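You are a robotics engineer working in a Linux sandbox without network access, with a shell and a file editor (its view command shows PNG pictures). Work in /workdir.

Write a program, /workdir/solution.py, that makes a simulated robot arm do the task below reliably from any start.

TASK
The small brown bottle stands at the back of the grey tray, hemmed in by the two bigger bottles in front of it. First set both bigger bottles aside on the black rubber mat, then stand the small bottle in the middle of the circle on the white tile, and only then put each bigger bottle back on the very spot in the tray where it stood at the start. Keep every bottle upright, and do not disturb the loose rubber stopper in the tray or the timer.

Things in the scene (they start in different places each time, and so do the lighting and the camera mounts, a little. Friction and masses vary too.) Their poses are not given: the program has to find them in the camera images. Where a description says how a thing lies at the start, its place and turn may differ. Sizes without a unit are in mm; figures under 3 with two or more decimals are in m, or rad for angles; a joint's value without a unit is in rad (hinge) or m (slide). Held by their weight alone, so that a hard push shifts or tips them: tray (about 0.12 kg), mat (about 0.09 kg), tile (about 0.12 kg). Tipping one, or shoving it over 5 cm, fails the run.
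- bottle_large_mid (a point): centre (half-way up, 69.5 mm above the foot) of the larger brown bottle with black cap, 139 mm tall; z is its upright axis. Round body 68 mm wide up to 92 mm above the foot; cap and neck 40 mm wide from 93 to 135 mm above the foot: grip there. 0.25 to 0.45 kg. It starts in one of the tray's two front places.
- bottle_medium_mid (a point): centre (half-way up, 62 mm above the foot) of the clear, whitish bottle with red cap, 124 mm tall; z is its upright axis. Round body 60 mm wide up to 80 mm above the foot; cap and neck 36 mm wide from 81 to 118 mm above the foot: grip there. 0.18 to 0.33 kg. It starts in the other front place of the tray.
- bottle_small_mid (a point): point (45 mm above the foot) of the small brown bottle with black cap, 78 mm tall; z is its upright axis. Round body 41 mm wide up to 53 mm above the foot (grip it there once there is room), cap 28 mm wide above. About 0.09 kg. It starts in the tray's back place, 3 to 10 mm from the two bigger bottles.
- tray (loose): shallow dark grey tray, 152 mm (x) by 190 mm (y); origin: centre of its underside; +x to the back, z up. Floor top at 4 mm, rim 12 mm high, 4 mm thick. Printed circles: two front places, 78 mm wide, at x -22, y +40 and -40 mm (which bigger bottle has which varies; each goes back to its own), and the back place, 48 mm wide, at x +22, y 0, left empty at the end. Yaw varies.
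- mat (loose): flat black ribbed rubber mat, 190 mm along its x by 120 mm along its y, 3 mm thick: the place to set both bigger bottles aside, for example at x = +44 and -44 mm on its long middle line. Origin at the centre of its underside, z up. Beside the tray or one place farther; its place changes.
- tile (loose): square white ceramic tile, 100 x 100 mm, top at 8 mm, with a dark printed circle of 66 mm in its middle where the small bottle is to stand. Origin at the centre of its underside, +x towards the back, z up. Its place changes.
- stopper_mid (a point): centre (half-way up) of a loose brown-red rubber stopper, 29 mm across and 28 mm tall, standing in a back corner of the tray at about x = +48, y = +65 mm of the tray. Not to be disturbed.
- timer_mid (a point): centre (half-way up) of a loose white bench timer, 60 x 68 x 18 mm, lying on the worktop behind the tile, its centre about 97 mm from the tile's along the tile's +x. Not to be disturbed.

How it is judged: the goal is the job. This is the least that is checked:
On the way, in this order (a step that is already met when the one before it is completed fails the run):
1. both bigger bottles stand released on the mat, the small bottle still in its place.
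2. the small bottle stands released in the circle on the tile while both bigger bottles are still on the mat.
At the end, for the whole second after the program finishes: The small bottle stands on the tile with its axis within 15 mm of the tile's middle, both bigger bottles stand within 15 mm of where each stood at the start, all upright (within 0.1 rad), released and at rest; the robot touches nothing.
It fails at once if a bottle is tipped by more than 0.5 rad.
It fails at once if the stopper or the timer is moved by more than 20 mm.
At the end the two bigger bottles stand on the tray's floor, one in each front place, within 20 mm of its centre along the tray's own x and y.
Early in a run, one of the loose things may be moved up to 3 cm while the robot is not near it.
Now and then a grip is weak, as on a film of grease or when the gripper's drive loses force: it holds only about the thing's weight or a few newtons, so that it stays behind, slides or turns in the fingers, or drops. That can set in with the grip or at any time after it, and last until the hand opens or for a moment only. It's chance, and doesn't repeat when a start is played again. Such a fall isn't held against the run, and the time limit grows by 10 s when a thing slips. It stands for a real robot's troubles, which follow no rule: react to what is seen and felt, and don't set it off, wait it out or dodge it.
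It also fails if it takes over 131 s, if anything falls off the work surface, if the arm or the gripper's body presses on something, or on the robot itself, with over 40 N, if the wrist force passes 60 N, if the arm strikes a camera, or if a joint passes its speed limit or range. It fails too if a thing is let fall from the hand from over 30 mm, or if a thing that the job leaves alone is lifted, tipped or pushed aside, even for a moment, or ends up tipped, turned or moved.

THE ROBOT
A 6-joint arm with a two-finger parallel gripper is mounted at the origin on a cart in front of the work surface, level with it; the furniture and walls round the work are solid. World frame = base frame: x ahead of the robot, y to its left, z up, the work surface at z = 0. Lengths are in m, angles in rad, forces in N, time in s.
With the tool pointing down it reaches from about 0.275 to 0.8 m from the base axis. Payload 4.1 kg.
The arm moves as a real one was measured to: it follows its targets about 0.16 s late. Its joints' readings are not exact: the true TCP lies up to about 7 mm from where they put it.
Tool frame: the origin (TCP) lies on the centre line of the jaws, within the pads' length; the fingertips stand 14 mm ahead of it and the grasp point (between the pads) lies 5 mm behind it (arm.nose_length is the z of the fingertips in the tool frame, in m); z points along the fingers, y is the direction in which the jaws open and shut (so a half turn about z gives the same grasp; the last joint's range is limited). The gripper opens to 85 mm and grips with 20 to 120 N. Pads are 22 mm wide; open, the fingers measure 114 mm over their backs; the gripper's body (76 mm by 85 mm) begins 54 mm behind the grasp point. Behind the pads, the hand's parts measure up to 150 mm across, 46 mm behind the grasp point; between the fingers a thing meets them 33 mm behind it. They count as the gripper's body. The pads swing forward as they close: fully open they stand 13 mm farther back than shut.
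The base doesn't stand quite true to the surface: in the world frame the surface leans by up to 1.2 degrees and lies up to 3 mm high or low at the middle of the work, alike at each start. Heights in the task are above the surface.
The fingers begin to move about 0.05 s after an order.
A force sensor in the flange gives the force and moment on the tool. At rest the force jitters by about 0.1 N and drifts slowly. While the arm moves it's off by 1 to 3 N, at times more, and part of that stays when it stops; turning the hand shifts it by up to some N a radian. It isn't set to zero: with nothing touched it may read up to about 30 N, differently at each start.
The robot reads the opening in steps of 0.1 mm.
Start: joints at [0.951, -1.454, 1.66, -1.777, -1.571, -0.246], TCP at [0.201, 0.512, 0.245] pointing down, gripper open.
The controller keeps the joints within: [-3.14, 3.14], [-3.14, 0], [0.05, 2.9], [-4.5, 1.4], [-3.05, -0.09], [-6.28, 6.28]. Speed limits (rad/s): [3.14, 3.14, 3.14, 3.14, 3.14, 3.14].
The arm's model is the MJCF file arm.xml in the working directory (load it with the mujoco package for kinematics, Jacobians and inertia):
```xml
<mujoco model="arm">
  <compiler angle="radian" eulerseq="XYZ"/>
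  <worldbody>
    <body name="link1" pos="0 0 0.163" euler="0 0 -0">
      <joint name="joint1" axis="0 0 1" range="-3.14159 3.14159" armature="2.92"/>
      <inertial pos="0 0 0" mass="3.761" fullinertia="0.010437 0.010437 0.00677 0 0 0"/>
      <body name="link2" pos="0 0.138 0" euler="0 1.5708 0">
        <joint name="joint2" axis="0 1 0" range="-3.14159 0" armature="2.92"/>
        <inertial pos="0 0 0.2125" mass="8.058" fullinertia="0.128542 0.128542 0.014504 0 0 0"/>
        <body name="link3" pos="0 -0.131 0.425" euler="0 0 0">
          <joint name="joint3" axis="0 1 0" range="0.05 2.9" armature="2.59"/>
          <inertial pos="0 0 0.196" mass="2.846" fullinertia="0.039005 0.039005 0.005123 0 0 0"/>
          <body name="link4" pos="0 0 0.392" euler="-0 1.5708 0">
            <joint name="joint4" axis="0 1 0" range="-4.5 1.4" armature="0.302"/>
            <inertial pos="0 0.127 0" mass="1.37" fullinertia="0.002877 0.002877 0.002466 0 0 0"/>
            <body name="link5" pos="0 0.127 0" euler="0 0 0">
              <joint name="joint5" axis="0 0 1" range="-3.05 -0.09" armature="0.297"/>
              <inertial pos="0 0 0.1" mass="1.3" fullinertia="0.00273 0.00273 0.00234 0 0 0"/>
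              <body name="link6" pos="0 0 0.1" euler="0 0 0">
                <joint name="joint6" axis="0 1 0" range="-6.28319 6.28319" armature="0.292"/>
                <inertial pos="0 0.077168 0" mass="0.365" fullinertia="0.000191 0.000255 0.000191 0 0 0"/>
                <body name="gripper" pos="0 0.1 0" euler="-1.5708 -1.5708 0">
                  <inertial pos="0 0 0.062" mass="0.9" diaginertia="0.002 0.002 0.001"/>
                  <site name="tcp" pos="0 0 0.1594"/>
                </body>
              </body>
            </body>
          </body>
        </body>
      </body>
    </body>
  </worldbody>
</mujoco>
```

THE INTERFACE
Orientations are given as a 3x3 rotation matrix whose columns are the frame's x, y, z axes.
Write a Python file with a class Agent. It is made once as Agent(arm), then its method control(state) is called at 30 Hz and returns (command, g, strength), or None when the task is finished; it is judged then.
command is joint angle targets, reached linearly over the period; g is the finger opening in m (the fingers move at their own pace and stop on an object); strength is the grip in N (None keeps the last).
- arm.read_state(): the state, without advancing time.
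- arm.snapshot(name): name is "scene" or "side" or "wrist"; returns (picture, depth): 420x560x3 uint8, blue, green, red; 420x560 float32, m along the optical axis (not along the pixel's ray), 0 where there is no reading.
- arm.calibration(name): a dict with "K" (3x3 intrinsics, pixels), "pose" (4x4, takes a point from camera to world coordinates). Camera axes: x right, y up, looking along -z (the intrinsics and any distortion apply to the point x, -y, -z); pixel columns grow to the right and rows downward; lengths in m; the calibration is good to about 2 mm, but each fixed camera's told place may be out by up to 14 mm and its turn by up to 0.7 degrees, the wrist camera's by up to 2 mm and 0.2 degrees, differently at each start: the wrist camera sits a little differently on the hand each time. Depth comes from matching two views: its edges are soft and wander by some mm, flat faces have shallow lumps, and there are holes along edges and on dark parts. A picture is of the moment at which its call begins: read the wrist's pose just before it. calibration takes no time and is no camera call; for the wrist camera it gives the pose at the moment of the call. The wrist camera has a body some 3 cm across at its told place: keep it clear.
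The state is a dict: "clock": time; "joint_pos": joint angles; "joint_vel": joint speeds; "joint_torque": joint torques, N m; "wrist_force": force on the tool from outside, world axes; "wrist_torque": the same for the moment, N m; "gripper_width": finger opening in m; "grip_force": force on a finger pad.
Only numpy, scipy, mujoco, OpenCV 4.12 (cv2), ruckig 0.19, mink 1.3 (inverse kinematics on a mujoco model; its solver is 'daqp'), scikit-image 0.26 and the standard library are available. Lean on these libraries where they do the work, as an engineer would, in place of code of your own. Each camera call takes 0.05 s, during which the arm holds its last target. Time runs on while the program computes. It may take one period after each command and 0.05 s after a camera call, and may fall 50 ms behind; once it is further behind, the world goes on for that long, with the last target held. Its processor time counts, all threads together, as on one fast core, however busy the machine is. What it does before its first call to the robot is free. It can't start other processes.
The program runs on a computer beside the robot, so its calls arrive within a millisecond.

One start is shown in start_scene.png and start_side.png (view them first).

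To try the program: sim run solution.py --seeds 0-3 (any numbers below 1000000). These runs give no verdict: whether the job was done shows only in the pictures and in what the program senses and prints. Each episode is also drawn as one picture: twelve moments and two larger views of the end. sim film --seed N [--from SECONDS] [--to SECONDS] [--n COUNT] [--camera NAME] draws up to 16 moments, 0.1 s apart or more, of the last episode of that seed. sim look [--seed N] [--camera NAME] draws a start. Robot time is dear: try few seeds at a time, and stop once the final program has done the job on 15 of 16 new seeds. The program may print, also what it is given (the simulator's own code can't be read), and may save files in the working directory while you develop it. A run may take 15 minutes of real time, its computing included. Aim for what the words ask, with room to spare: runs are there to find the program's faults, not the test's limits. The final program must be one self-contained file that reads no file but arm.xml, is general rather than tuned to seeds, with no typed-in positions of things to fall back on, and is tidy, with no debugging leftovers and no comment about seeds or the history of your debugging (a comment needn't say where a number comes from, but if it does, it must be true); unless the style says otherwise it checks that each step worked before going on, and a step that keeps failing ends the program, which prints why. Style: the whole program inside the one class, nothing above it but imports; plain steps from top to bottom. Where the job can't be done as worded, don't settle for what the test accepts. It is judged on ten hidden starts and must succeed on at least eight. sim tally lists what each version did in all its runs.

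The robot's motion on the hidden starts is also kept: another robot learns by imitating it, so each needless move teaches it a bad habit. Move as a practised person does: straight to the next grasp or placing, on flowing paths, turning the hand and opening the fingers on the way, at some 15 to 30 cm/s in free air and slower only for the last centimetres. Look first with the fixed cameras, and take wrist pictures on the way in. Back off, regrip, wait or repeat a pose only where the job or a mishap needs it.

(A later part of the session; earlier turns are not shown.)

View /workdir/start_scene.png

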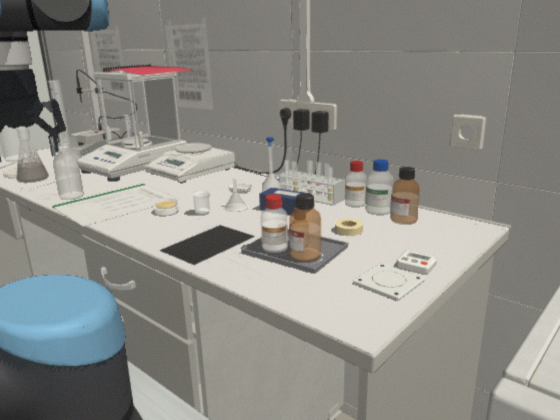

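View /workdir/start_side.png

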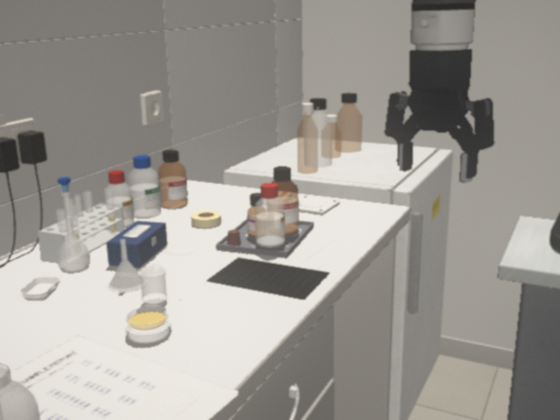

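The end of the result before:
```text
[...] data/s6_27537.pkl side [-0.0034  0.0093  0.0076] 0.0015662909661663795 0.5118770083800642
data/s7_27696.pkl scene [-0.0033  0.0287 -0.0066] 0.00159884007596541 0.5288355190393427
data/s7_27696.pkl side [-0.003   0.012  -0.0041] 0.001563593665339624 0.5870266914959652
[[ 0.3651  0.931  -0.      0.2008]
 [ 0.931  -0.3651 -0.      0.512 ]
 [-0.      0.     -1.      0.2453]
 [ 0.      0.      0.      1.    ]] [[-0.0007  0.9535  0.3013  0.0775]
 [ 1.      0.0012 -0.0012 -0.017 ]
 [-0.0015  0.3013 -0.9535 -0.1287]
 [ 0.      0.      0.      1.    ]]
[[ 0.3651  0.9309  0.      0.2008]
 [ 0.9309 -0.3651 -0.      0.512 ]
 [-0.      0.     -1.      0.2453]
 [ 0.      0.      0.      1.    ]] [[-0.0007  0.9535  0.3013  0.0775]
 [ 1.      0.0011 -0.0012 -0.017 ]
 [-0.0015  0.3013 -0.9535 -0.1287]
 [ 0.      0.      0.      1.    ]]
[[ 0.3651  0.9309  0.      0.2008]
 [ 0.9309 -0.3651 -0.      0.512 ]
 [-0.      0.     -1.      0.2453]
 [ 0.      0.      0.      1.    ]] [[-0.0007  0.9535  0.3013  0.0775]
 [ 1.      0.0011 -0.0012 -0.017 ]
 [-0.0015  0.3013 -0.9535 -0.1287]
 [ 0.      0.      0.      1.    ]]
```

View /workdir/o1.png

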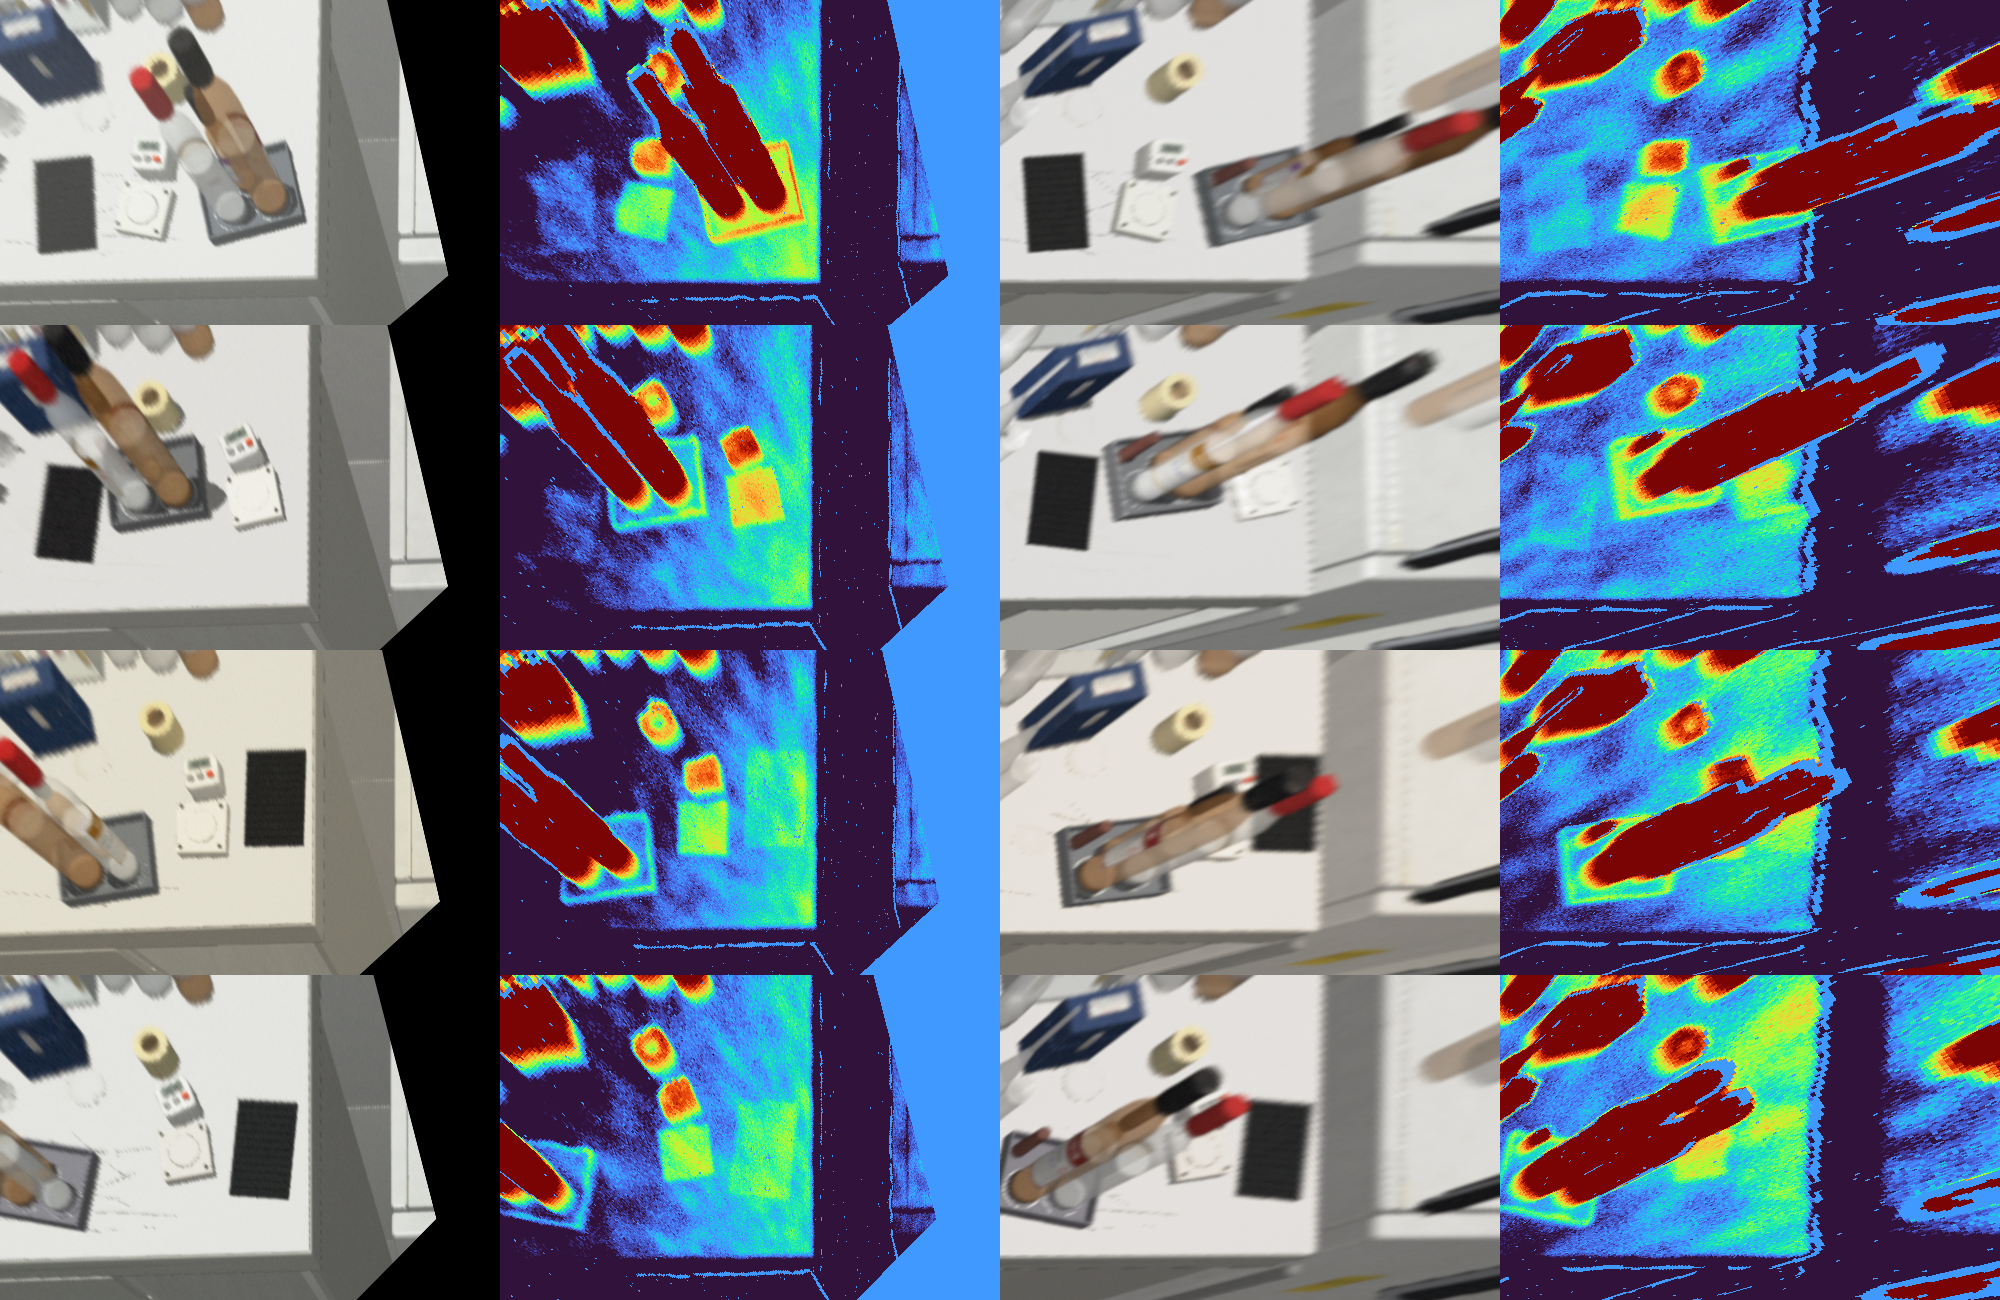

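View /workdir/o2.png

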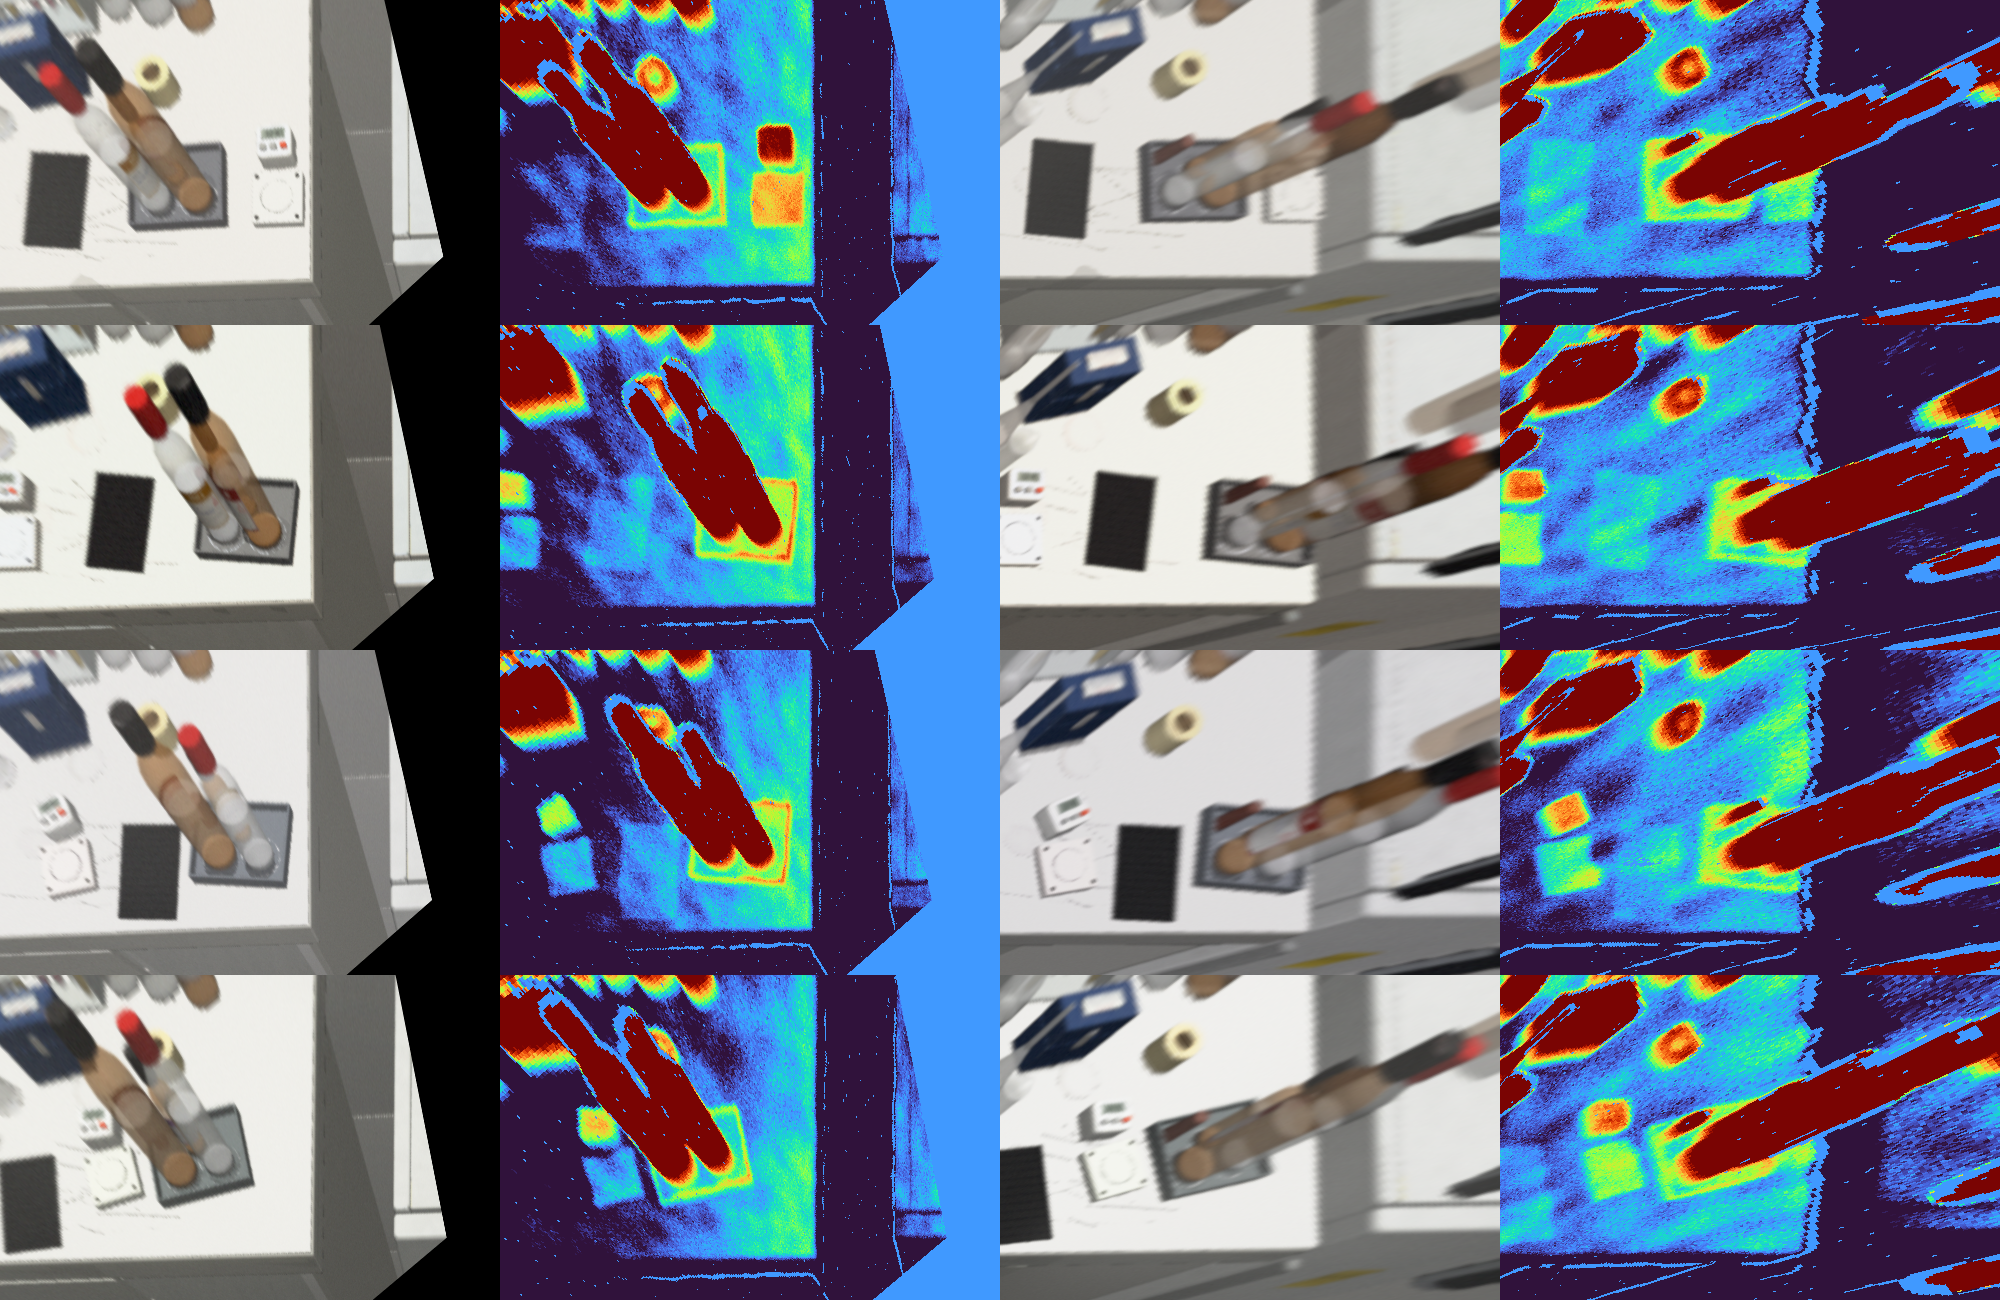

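```bash
cd /workdir; cat > fly.py <<'E'
import numpy as np, pickle, mujoco, mink, time
class Agent:
    def __init__(s, arm):
        s.arm=arm; s.m=mujoco.MjModel.from_xml_path('arm.xml'); s.c=mink.Configuration(s.m)
        s.t=mink.FrameTask('tcp','site',1.,1.); s.g=s.run(); s.log=[]; s.pics=[]
    def ik(s,p,yaw):
        c,n=np.cos(yaw),np.sin(yaw); R=np.array([[c,n,0],[n,-c,0],[0,0,-1.]])
        s.t.set_target(mink.SE3.from_rotation_and_translation(mink.SO3.from_matrix(R),p))
        for _ in range(3): s.c.integrate_inplace(mink.solve_ik(s.c,[s.t],1.,'daqp',1e-9),1.)
        return s.c.q.copy()
    def snap(s):
        st=s.arm.read_state(); c=s.arm.calibration('wrist'); s.pics.append((st,c)+tuple(s.arm.snapshot('wrist')))
    def run(s):
        s.c.update(s.st['joint_pos']); p=np.array([.2008,.512,.2453,1.197])
        for q,T,sn in [([.57,.33,.2,1.197],2.,[]),([.62,.22,.19,1.197],1.,[15]),([.62,.15,.19,1.197],.8,[12]),([.61,-.01,.19,.4],1.6,[24]),([.6,.36,.19,.4],2.,[30,45])]:
            q=np.array(q); n=int(T*30)
            for i in range(n+12):
                u=min(1,(i+1)/n); x=p+(q-p)*(3*u*u-2*u**3)
                if i in sn: s.snap()
                yield s.ik(x[:3],x[3]),.066,40
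            s.snap(); p=q
        pickle.dump((s.log,s.pics),open('fly.pkl','wb'))
    def control(s,st):
        s.st=st; r=next(s.g,None)
        if r: s.log.append((st,r[0]))
        return r
E
sim run fly.py --seeds 1; cat > v3.py <<'E'
import pickle,cv2,numpy as np
log,pics=pickle.load(open('fly.pkl','rb'))
ims=[p[2] for p in pics]; ds=[]
for p in pics:
    D=p[3]; c=cv2.applyColorMap(np.clip((D-0.08)/.3*255,0,255).astype(np.uint8),cv2.COLORMAP_TURBO); c[D==0]=0; ds.append(c)
print(len(ims))
k=[0,1,2,3,4,5,6,9]
cv2.imwrite('w.png',np.vstack([np.hstack([a[i] for i in kk]) for kk in (k[:4],k[4:]) for a in (ims,ds)]))
np.set_printoptions(precision=4,suppress=True,linewidth=200)
for st,q in log[60:130]: print(round(st['clock'],3),q[0].round(4),st['joint_pos'][0].round(4),st['joint_vel'][0].round(3),st['wrist_force'],st['gripper_width'])
E
python v3.py; python -c "import matplotlib"
```

View /workdir/w.png

```text
seed 1: ran (11.2 s)
  peaks (forces smoothed over 0.04 s; joint_speed as a share of its limit): {'wrist_N': 1.41, 'joint_speed': 0.16}
seed 1 drawn, picture: /workdir/pics/film_9_1.png
1 run
10
2.0 0.3199 0.3291 -0.093 [  2.2679 -10.572   -4.4658] 0.06604
2.033 0.3199 0.3264 -0.072 [  2.551  -10.0771  -4.7674] 0.06604
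2.067 0.3199 0.3243 -0.054 [  1.6175 -10.869   -5.4226] 0.06604
2.1 0.3199 0.3228 -0.036 [  1.9961 -10.6168  -5.0485] 0.06604
2.133 0.3199 0.3218 -0.024 [  1.2109 -10.448   -5.1612] 0.06604
2.167 0.3199 0.3211 -0.016 [  1.5275 -10.4574  -5.6553] 0.06604
2.2 0.3199 0.3207 -0.01 [  1.5121 -10.7753  -5.6979] 0.06604
2.233 0.3199 0.3204 -0.009 [  1.794  -10.7811  -5.4361] 0.06604
2.267 0.3199 0.3202 -0.004 [  1.647  -10.6264  -5.1435] 0.06604
2.3 0.3199 0.3201 -0.004 [  1.7411 -10.1965  -5.4514] 0.06604
2.333 0.3199 0.32 -0.002 [  1.2039 -10.5022  -5.2282] 0.06604
2.367 0.3199 0.32 -0.0 [  1.5662 -10.5145  -5.566 ] 0.06604
2.4 0.3193 0.32 0.001 [  1.0493 -10.3485  -5.1478] 0.06604
2.483 0.3175 0.3199 -0.001 [ 1.1253 -9.9462 -5.6727] 0.06604
2.517 0.3147 0.3199 -0.003 [  0.9989 -10.3274  -5.3647] 0.06604
2.55 0.3109 0.3197 -0.01 [ 1.0881 -9.9347 -5.3606] 0.06604
2.583 0.3061 0.3191 -0.025 [ 1.0981 -9.513  -5.2018] 0.06604
2.617 0.3005 0.318 -0.042 [ 1.5481 -9.5356 -4.8127] 0.06604
2.65 0.2942 0.3161 -0.066 [ 1.2144 -9.3849 -4.5082] 0.06604
2.683 0.2872 0.3135 -0.092 [  1.3515 -10.188   -4.7421] 0.06604
2.717 0.2797 0.31 -0.117 [ 1.3752 -9.6465 -4.8813] 0.06604
2.75 0.2717 0.3057 -0.141 [ 1.6176 -9.947  -4.5624] 0.06604
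2.783 0.2632 0.3006 -0.163 [ 1.1874 -9.0257 -3.8638] 0.06604
2.817 0.2544 0.2948 -0.185 [  0.9427 -10.1108  -4.1978] 0.06604
2.85 0.2454 0.2883 -0.202 [  1.8375 -10.1221  -4.368 ] 0.06604
2.883 0.2363 0.2813 -0.22 [ 0.5729 -9.681  -4.4376] 0.06604
2.917 0.2271 0.2737 -0.235 [  0.7635 -10.5123  -5.2568] 0.06604
2.95 0.2179 0.2657 -0.248 [  0.1757 -10.3669  -4.3912] 0.06604
3.033 0.2087 0.2455 -0.206 [  3.2612 -11.2521  -4.865 ] 0.06604
3.067 0.1998 0.2391 -0.183 [  0.9005 -10.2167  -4.5996] 0.06604
3.1 0.1912 0.2329 -0.192 [ 0.7466 -9.8239 -5.0466] 0.06604
3.133 0.1828 0.2261 -0.212 [ 0.8123 -9.5685 -3.9678] 0.06604
3.167 0.175 0.2188 -0.229 [  1.2684 -10.1173  -4.7305] 0.06604
3.2 0.1676 0.211 -0.236 [  2.5609 -10.107   -5.2957] 0.06604
3.233 0.1608 0.203 -0.24 [  2.3229 -10.0114  -5.9486] 0.06604
3.267 0.1546 0.195 -0.239 [  1.3784 -10.2563  -5.2041] 0.06604
3.3 0.1492 0.187 -0.235 [  0.9827 -10.6698  -5.092 ] 0.06604
3.333 0.1446 0.1794 -0.224 [  0.5871 -10.3403  -5.7369] 0.06604
3.367 0.1409 0.1722 -0.21 [  0.9531 -10.176   -5.0104] 0.06604
3.4 0.1381 0.1654 -0.194 [  1.7927 -11.3355  -4.1885] 0.06604
3.433 0.1364 0.1593 -0.173 [  2.193  -10.6853  -4.3899] 0.06604
3.467 0.1359 0.1538 -0.155 [  2.0963 -10.8462  -4.4867] 0.06604
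3.5 0.1359 0.1491 -0.13 [  2.1752 -10.3072  -6.0012] 0.06604
3.533 0.1359 0.1452 -0.103 [  1.494  -10.2928  -5.6176] 0.06604
3.567 0.1359 0.1422 -0.075 [  1.8872 -10.7457  -5.9146] 0.06604
3.6 0.1359 0.1401 -0.052 [  2.4209 -10.5471  -5.8452] 0.06604
3.633 0.1359 0.1386 -0.036 [  2.4141 -10.5832  -5.624 ] 0.06604
3.667 0.1359 0.1376 -0.022 [  1.6486 -10.2407  -5.3072] 0.06604
3.7 0.1359 0.137 -0.017 [  1.7392 -10.5255  -5.7235] 0.06604
3.733 0.1359 0.1366 -0.011 [  1.6824 -10.1751  -5.5524] 0.06604
3.767 0.1359 0.1363 -0.006 [ 1.5546 -9.6728 -6.0362] 0.06604
3.8 0.1359 0.1362 -0.004 [ 1.8979 -9.7402 -5.7477] 0.06604
3.833 0.1359 0.1361 -0.003 [ 1.5633 -9.7124 -5.8752] 0.06604
3.867 0.1359 0.136 -0.003 [ 1.5378 -9.5418 -5.9212] 0.06604
3.9 0.1353 0.1359 -0.002 [ 1.2993 -9.5852 -5.5146] 0.06604
3.983 0.1337 0.1359 -0.001 [ 1.6231 -9.4277 -5.4553] 0.06604
4.017 0.1312 0.1359 -0.001 [ 1.4625 -9.6023 -5.5527] 0.06604
4.05 0.1279 0.1357 -0.008 [ 1.3018 -9.2333 -5.6792] 0.06604
4.083 0.1237 0.1352 -0.022 [ 1.5324 -9.1613 -5.67  ] 0.06604
4.117 0.119 0.1341 -0.037 [ 1.9701 -9.2845 -5.3496] 0.06604
4.15 0.1136 0.1325 -0.059 [ 1.8754 -9.4895 -5.1975] 0.06604
4.183 0.1078 0.1302 -0.078 [ 1.711  -9.8361 -5.0687] 0.06604
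4.217 0.1015 0.1271 -0.101 [  1.4192 -10.3776  -5.392 ] 0.06604
4.25 0.095 0.1234 -0.121 [  1.424 -10.355  -5.29 ] 0.06604
4.283 0.0882 0.1191 -0.139 [ 1.3541 -9.2422 -5.0892] 0.06604
4.317 0.0814 0.1142 -0.154 [  2.1299 -10.0161  -4.9495] 0.06604
4.35 0.0745 0.1088 -0.17 [ 1.0975 -9.5907 -4.7264] 0.06604
4.433 0.0677 0.0946 -0.147 [  1.7039 -11.7993  -4.8407] 0.06604
4.467 0.0611 0.0901 -0.132 [  1.621  -10.4214  -5.1259] 0.06604
4.5 0.0547 0.0855 -0.142 [  2.2286 -10.0363  -3.9899] 0.06604
Traceback (most recent call last):
  File "<string>", line 1, in <module>
    import matplotlib
ModuleNotFoundError: No module named 'matplotlib'
```

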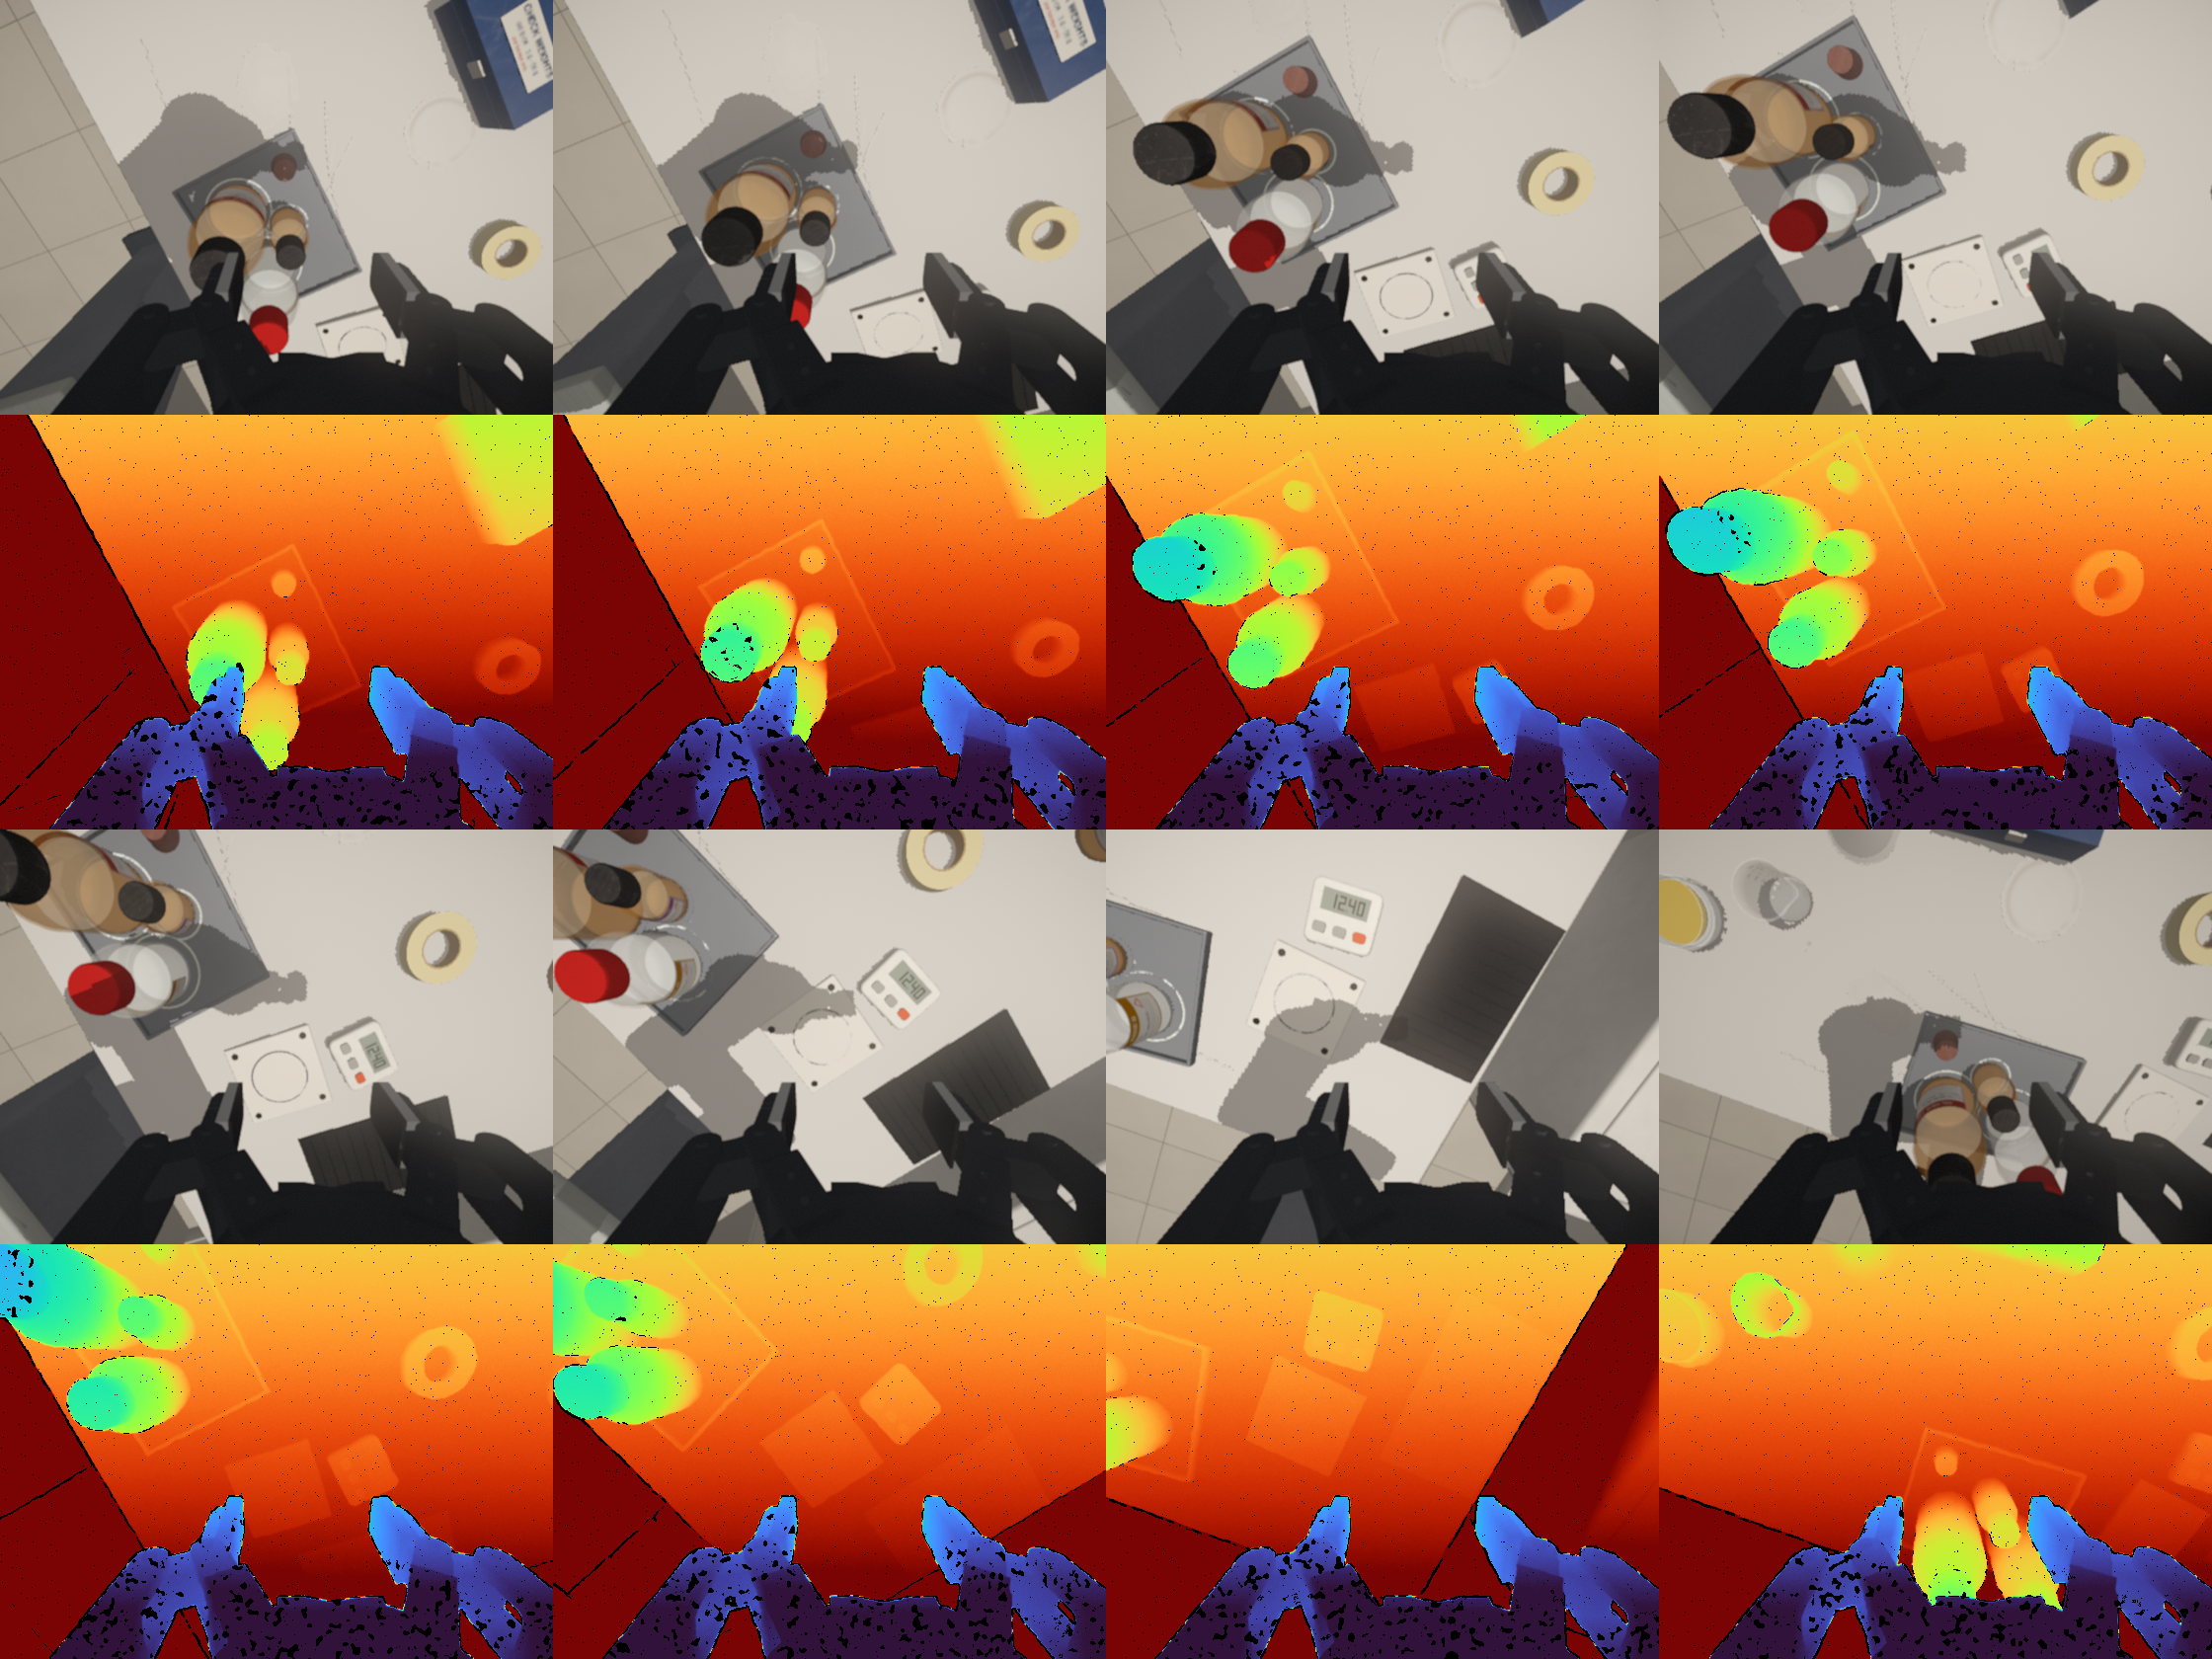

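```bash
cd /workdir; cat > v4.py <<'E'
import pickle,cv2,numpy as np
from scipy import ndimage as ni
np.set_printoptions(precision=4,suppress=True,linewidth=200)
log,pics=pickle.load(open('fly.pkl','rb'))
def cloud(c,D):
    K,T=c['K'],c['pose']; v,u=np.mgrid[:420,:560]
    P=np.stack([(u-K[0,2])/K[0,0]*D,-(v-K[1,2])/K[1,1]*D,-D],-1)
    return P@T[:3,:3].T+T[:3,3]
def plane(Q):
    A=np.c_[Q[:,:2]-[.55,.2],np.ones(len(Q))]; r=np.random.default_rng(0)
    i=r.integers(len(Q),size=(80,3)); ps=np.linalg.solve(A[i]+r.normal(size=(80,3,3))*1e-7,Q[i,2][...,None])[...,0]
    p=ps[(abs(A[::10]@ps.T-Q[::10,2:])<.002).sum(0).argmax()]
    for t in [.003,.002,.002]:
        w=abs(Q[:,2]-A@p)<t; p=np.linalg.lstsq(A[w],Q[w,2],rcond=None)[0]
    return p,(Q[:,2]-A@p)[w].std()
out=[]
for st,c,I,D in pics:
    P=cloud(c,D); m=(D>0)&(abs(P[...,2])<.03); p,s=plane(P[m][::10])
    h=P[...,2]-((P[...,0]-.55)*p[0]+(P[...,1]-.2)*p[1]+p[2]); h[D==0]=-1
    print(st['clock'].__round__(2),abs(st['joint_vel']).max().round(2),p,s.round(5))
    for top in (.143,.128,.082):
        m=(abs(h-top)<.003); m=cv2.morphologyEx(m.astype('u1'),cv2.MORPH_OPEN,np.ones((3,3)))
        l,n=ni.label(m)
        for k in range(1,n+1):
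            Q=P[l==k]
            if len(Q)>400:
                (x,y),r=cv2.minEnclosingCircle((Q[:,:2]*1000).astype('f')); print('    ',top,len(Q),Q[:,:2].mean(0),np.median(h[l==k]).round(4),round(x,1),round(y,1),round(r,1))
    a=cv2.applyColorMap(np.clip((h+.003)/.018*255,0,255).astype('u1'),cv2.COLORMAP_TURBO)
    b=cv2.applyColorMap(np.clip((h-.11)/.04*255,0,255).astype('u1'),cv2.COLORMAP_TURBO); a[h>.11]=b[h>.11]
    out.append(a)
cv2.imwrite('w.png',np.vstack([np.hstack(out[i:i+3]) for i in (1,4,7)]))
E
python v4.py
```

View /workdir/w.png

```text
2.4 0.0 [-0.004  -0.0053  0.0023] 0.00075
     0.143 776 [0.4985 0.3309] 0.1424 500.5 325.0 18.4
     0.128 813 [0.5141 0.2456] 0.1277 510.9 243.3 17.1
2.95 0.25 [-0.0043 -0.0054  0.0022] 0.00074
     0.143 1963 [0.5035 0.323 ] 0.1423 502.3 322.1 18.8
3.9 0.0 [-0.0048 -0.0056  0.0019] 0.00074
     0.143 3045 [0.5043 0.3223] 0.1423 503.2 323.0 19.3
     0.128 1619 [0.5125 0.2436] 0.1277 511.1 242.7 17.9
4.35 0.17 [-0.005  -0.0056  0.0017] 0.00073
     0.143 3318 [0.5043 0.3221] 0.1422 503.4 322.5 19.2
     0.128 1691 [0.5124 0.2435] 0.1276 511.1 242.9 17.6
5.2 0.0 [-0.0051 -0.0058  0.0016] 0.00073
     0.143 1057 [0.5142 0.3146] 0.1421 510.1 316.9 16.6
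     0.128 2093 [0.5129 0.2429] 0.1276 511.5 242.3 17.3
6.05 0.47 [-0.0061 -0.0068  0.0012] 0.00078
     0.128 2232 [0.5135 0.2424] 0.1277 512.3 242.7 17.5
     0.082 419 [0.527  0.3022] 0.0819 521.4 306.5 24.5
7.3 0.0 [-0.0068 -0.0069  0.001 ] 0.00083
8.35 0.44 [-0.0068 -0.0062  0.0016] 0.00082
     0.128 1425 [0.5138 0.243 ] 0.1276 511.7 243.3 17.8
8.9 0.37 [-0.006  -0.0052  0.002 ] 0.00075
     0.128 1091 [0.5136 0.2451] 0.1277 511.9 244.1 16.8
9.85 0.0 [-0.0054 -0.0049  0.0025] 0.00074
```

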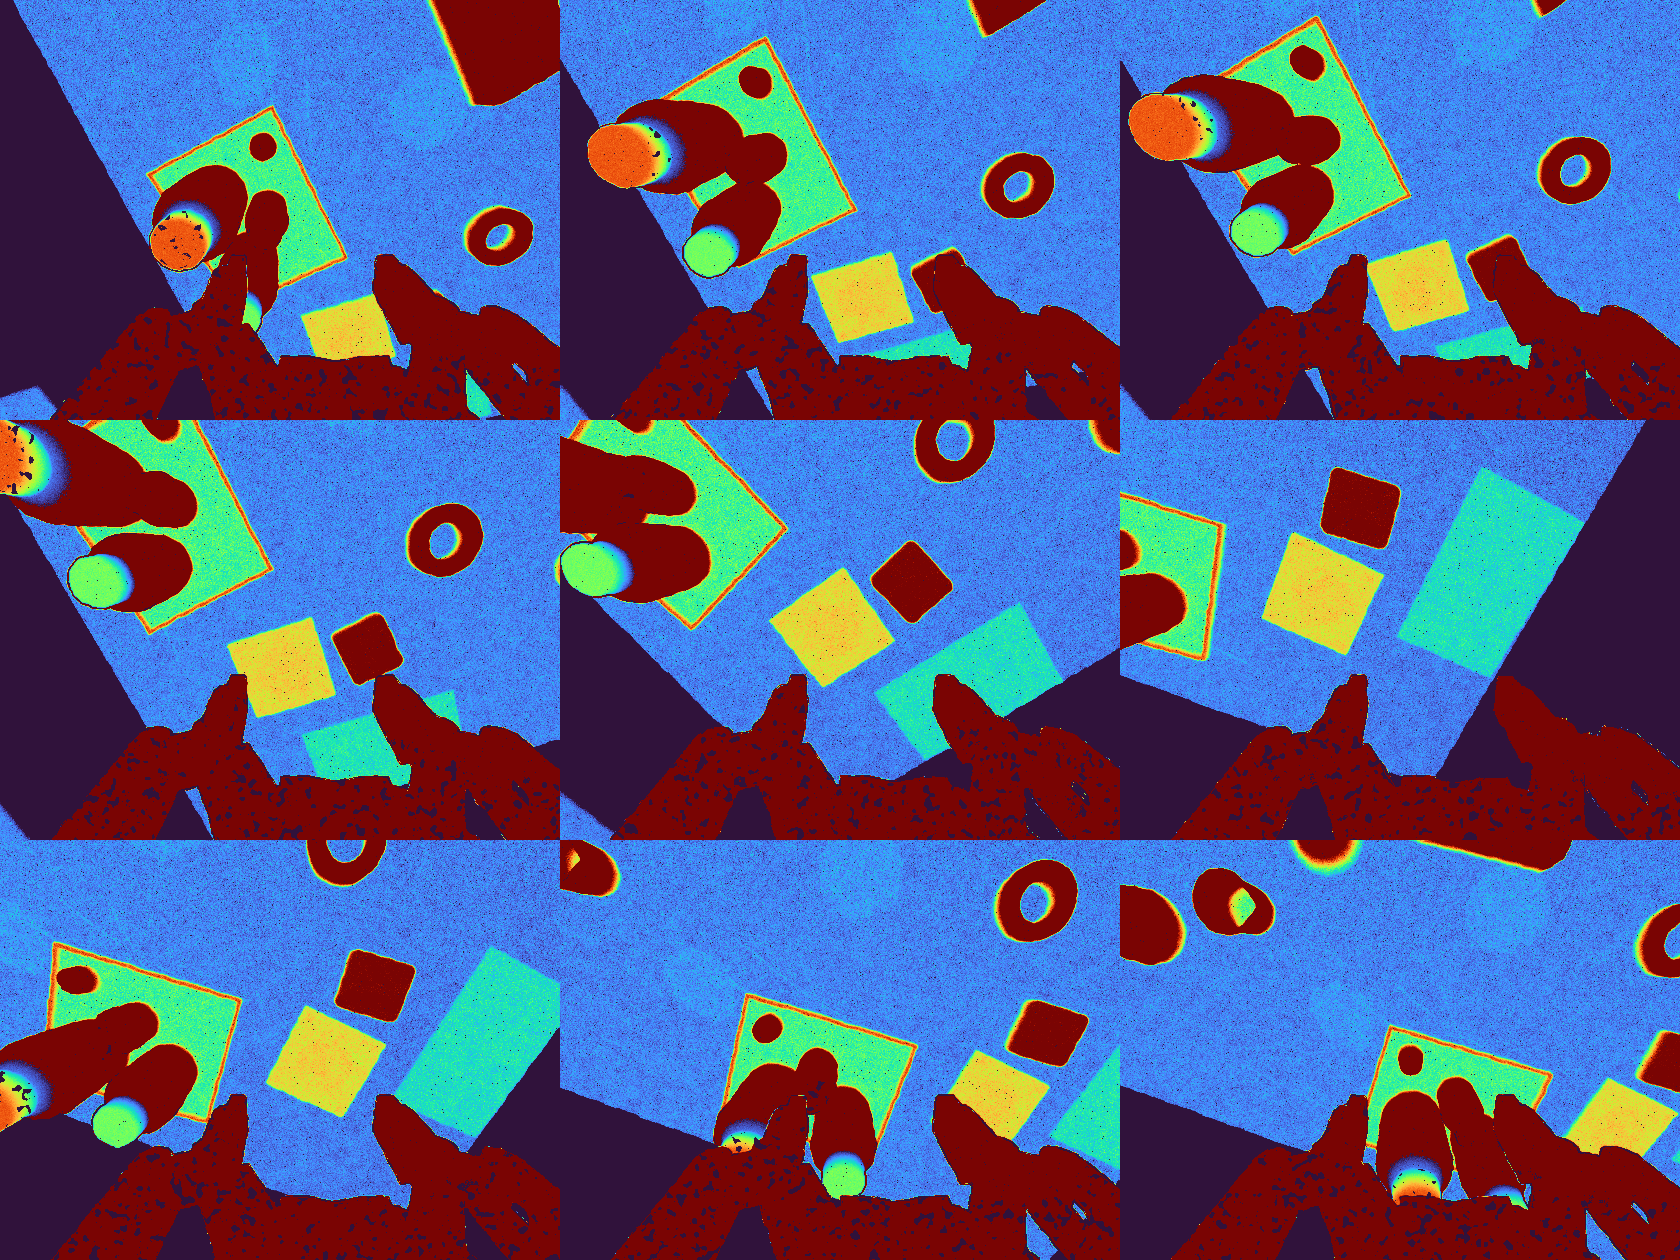

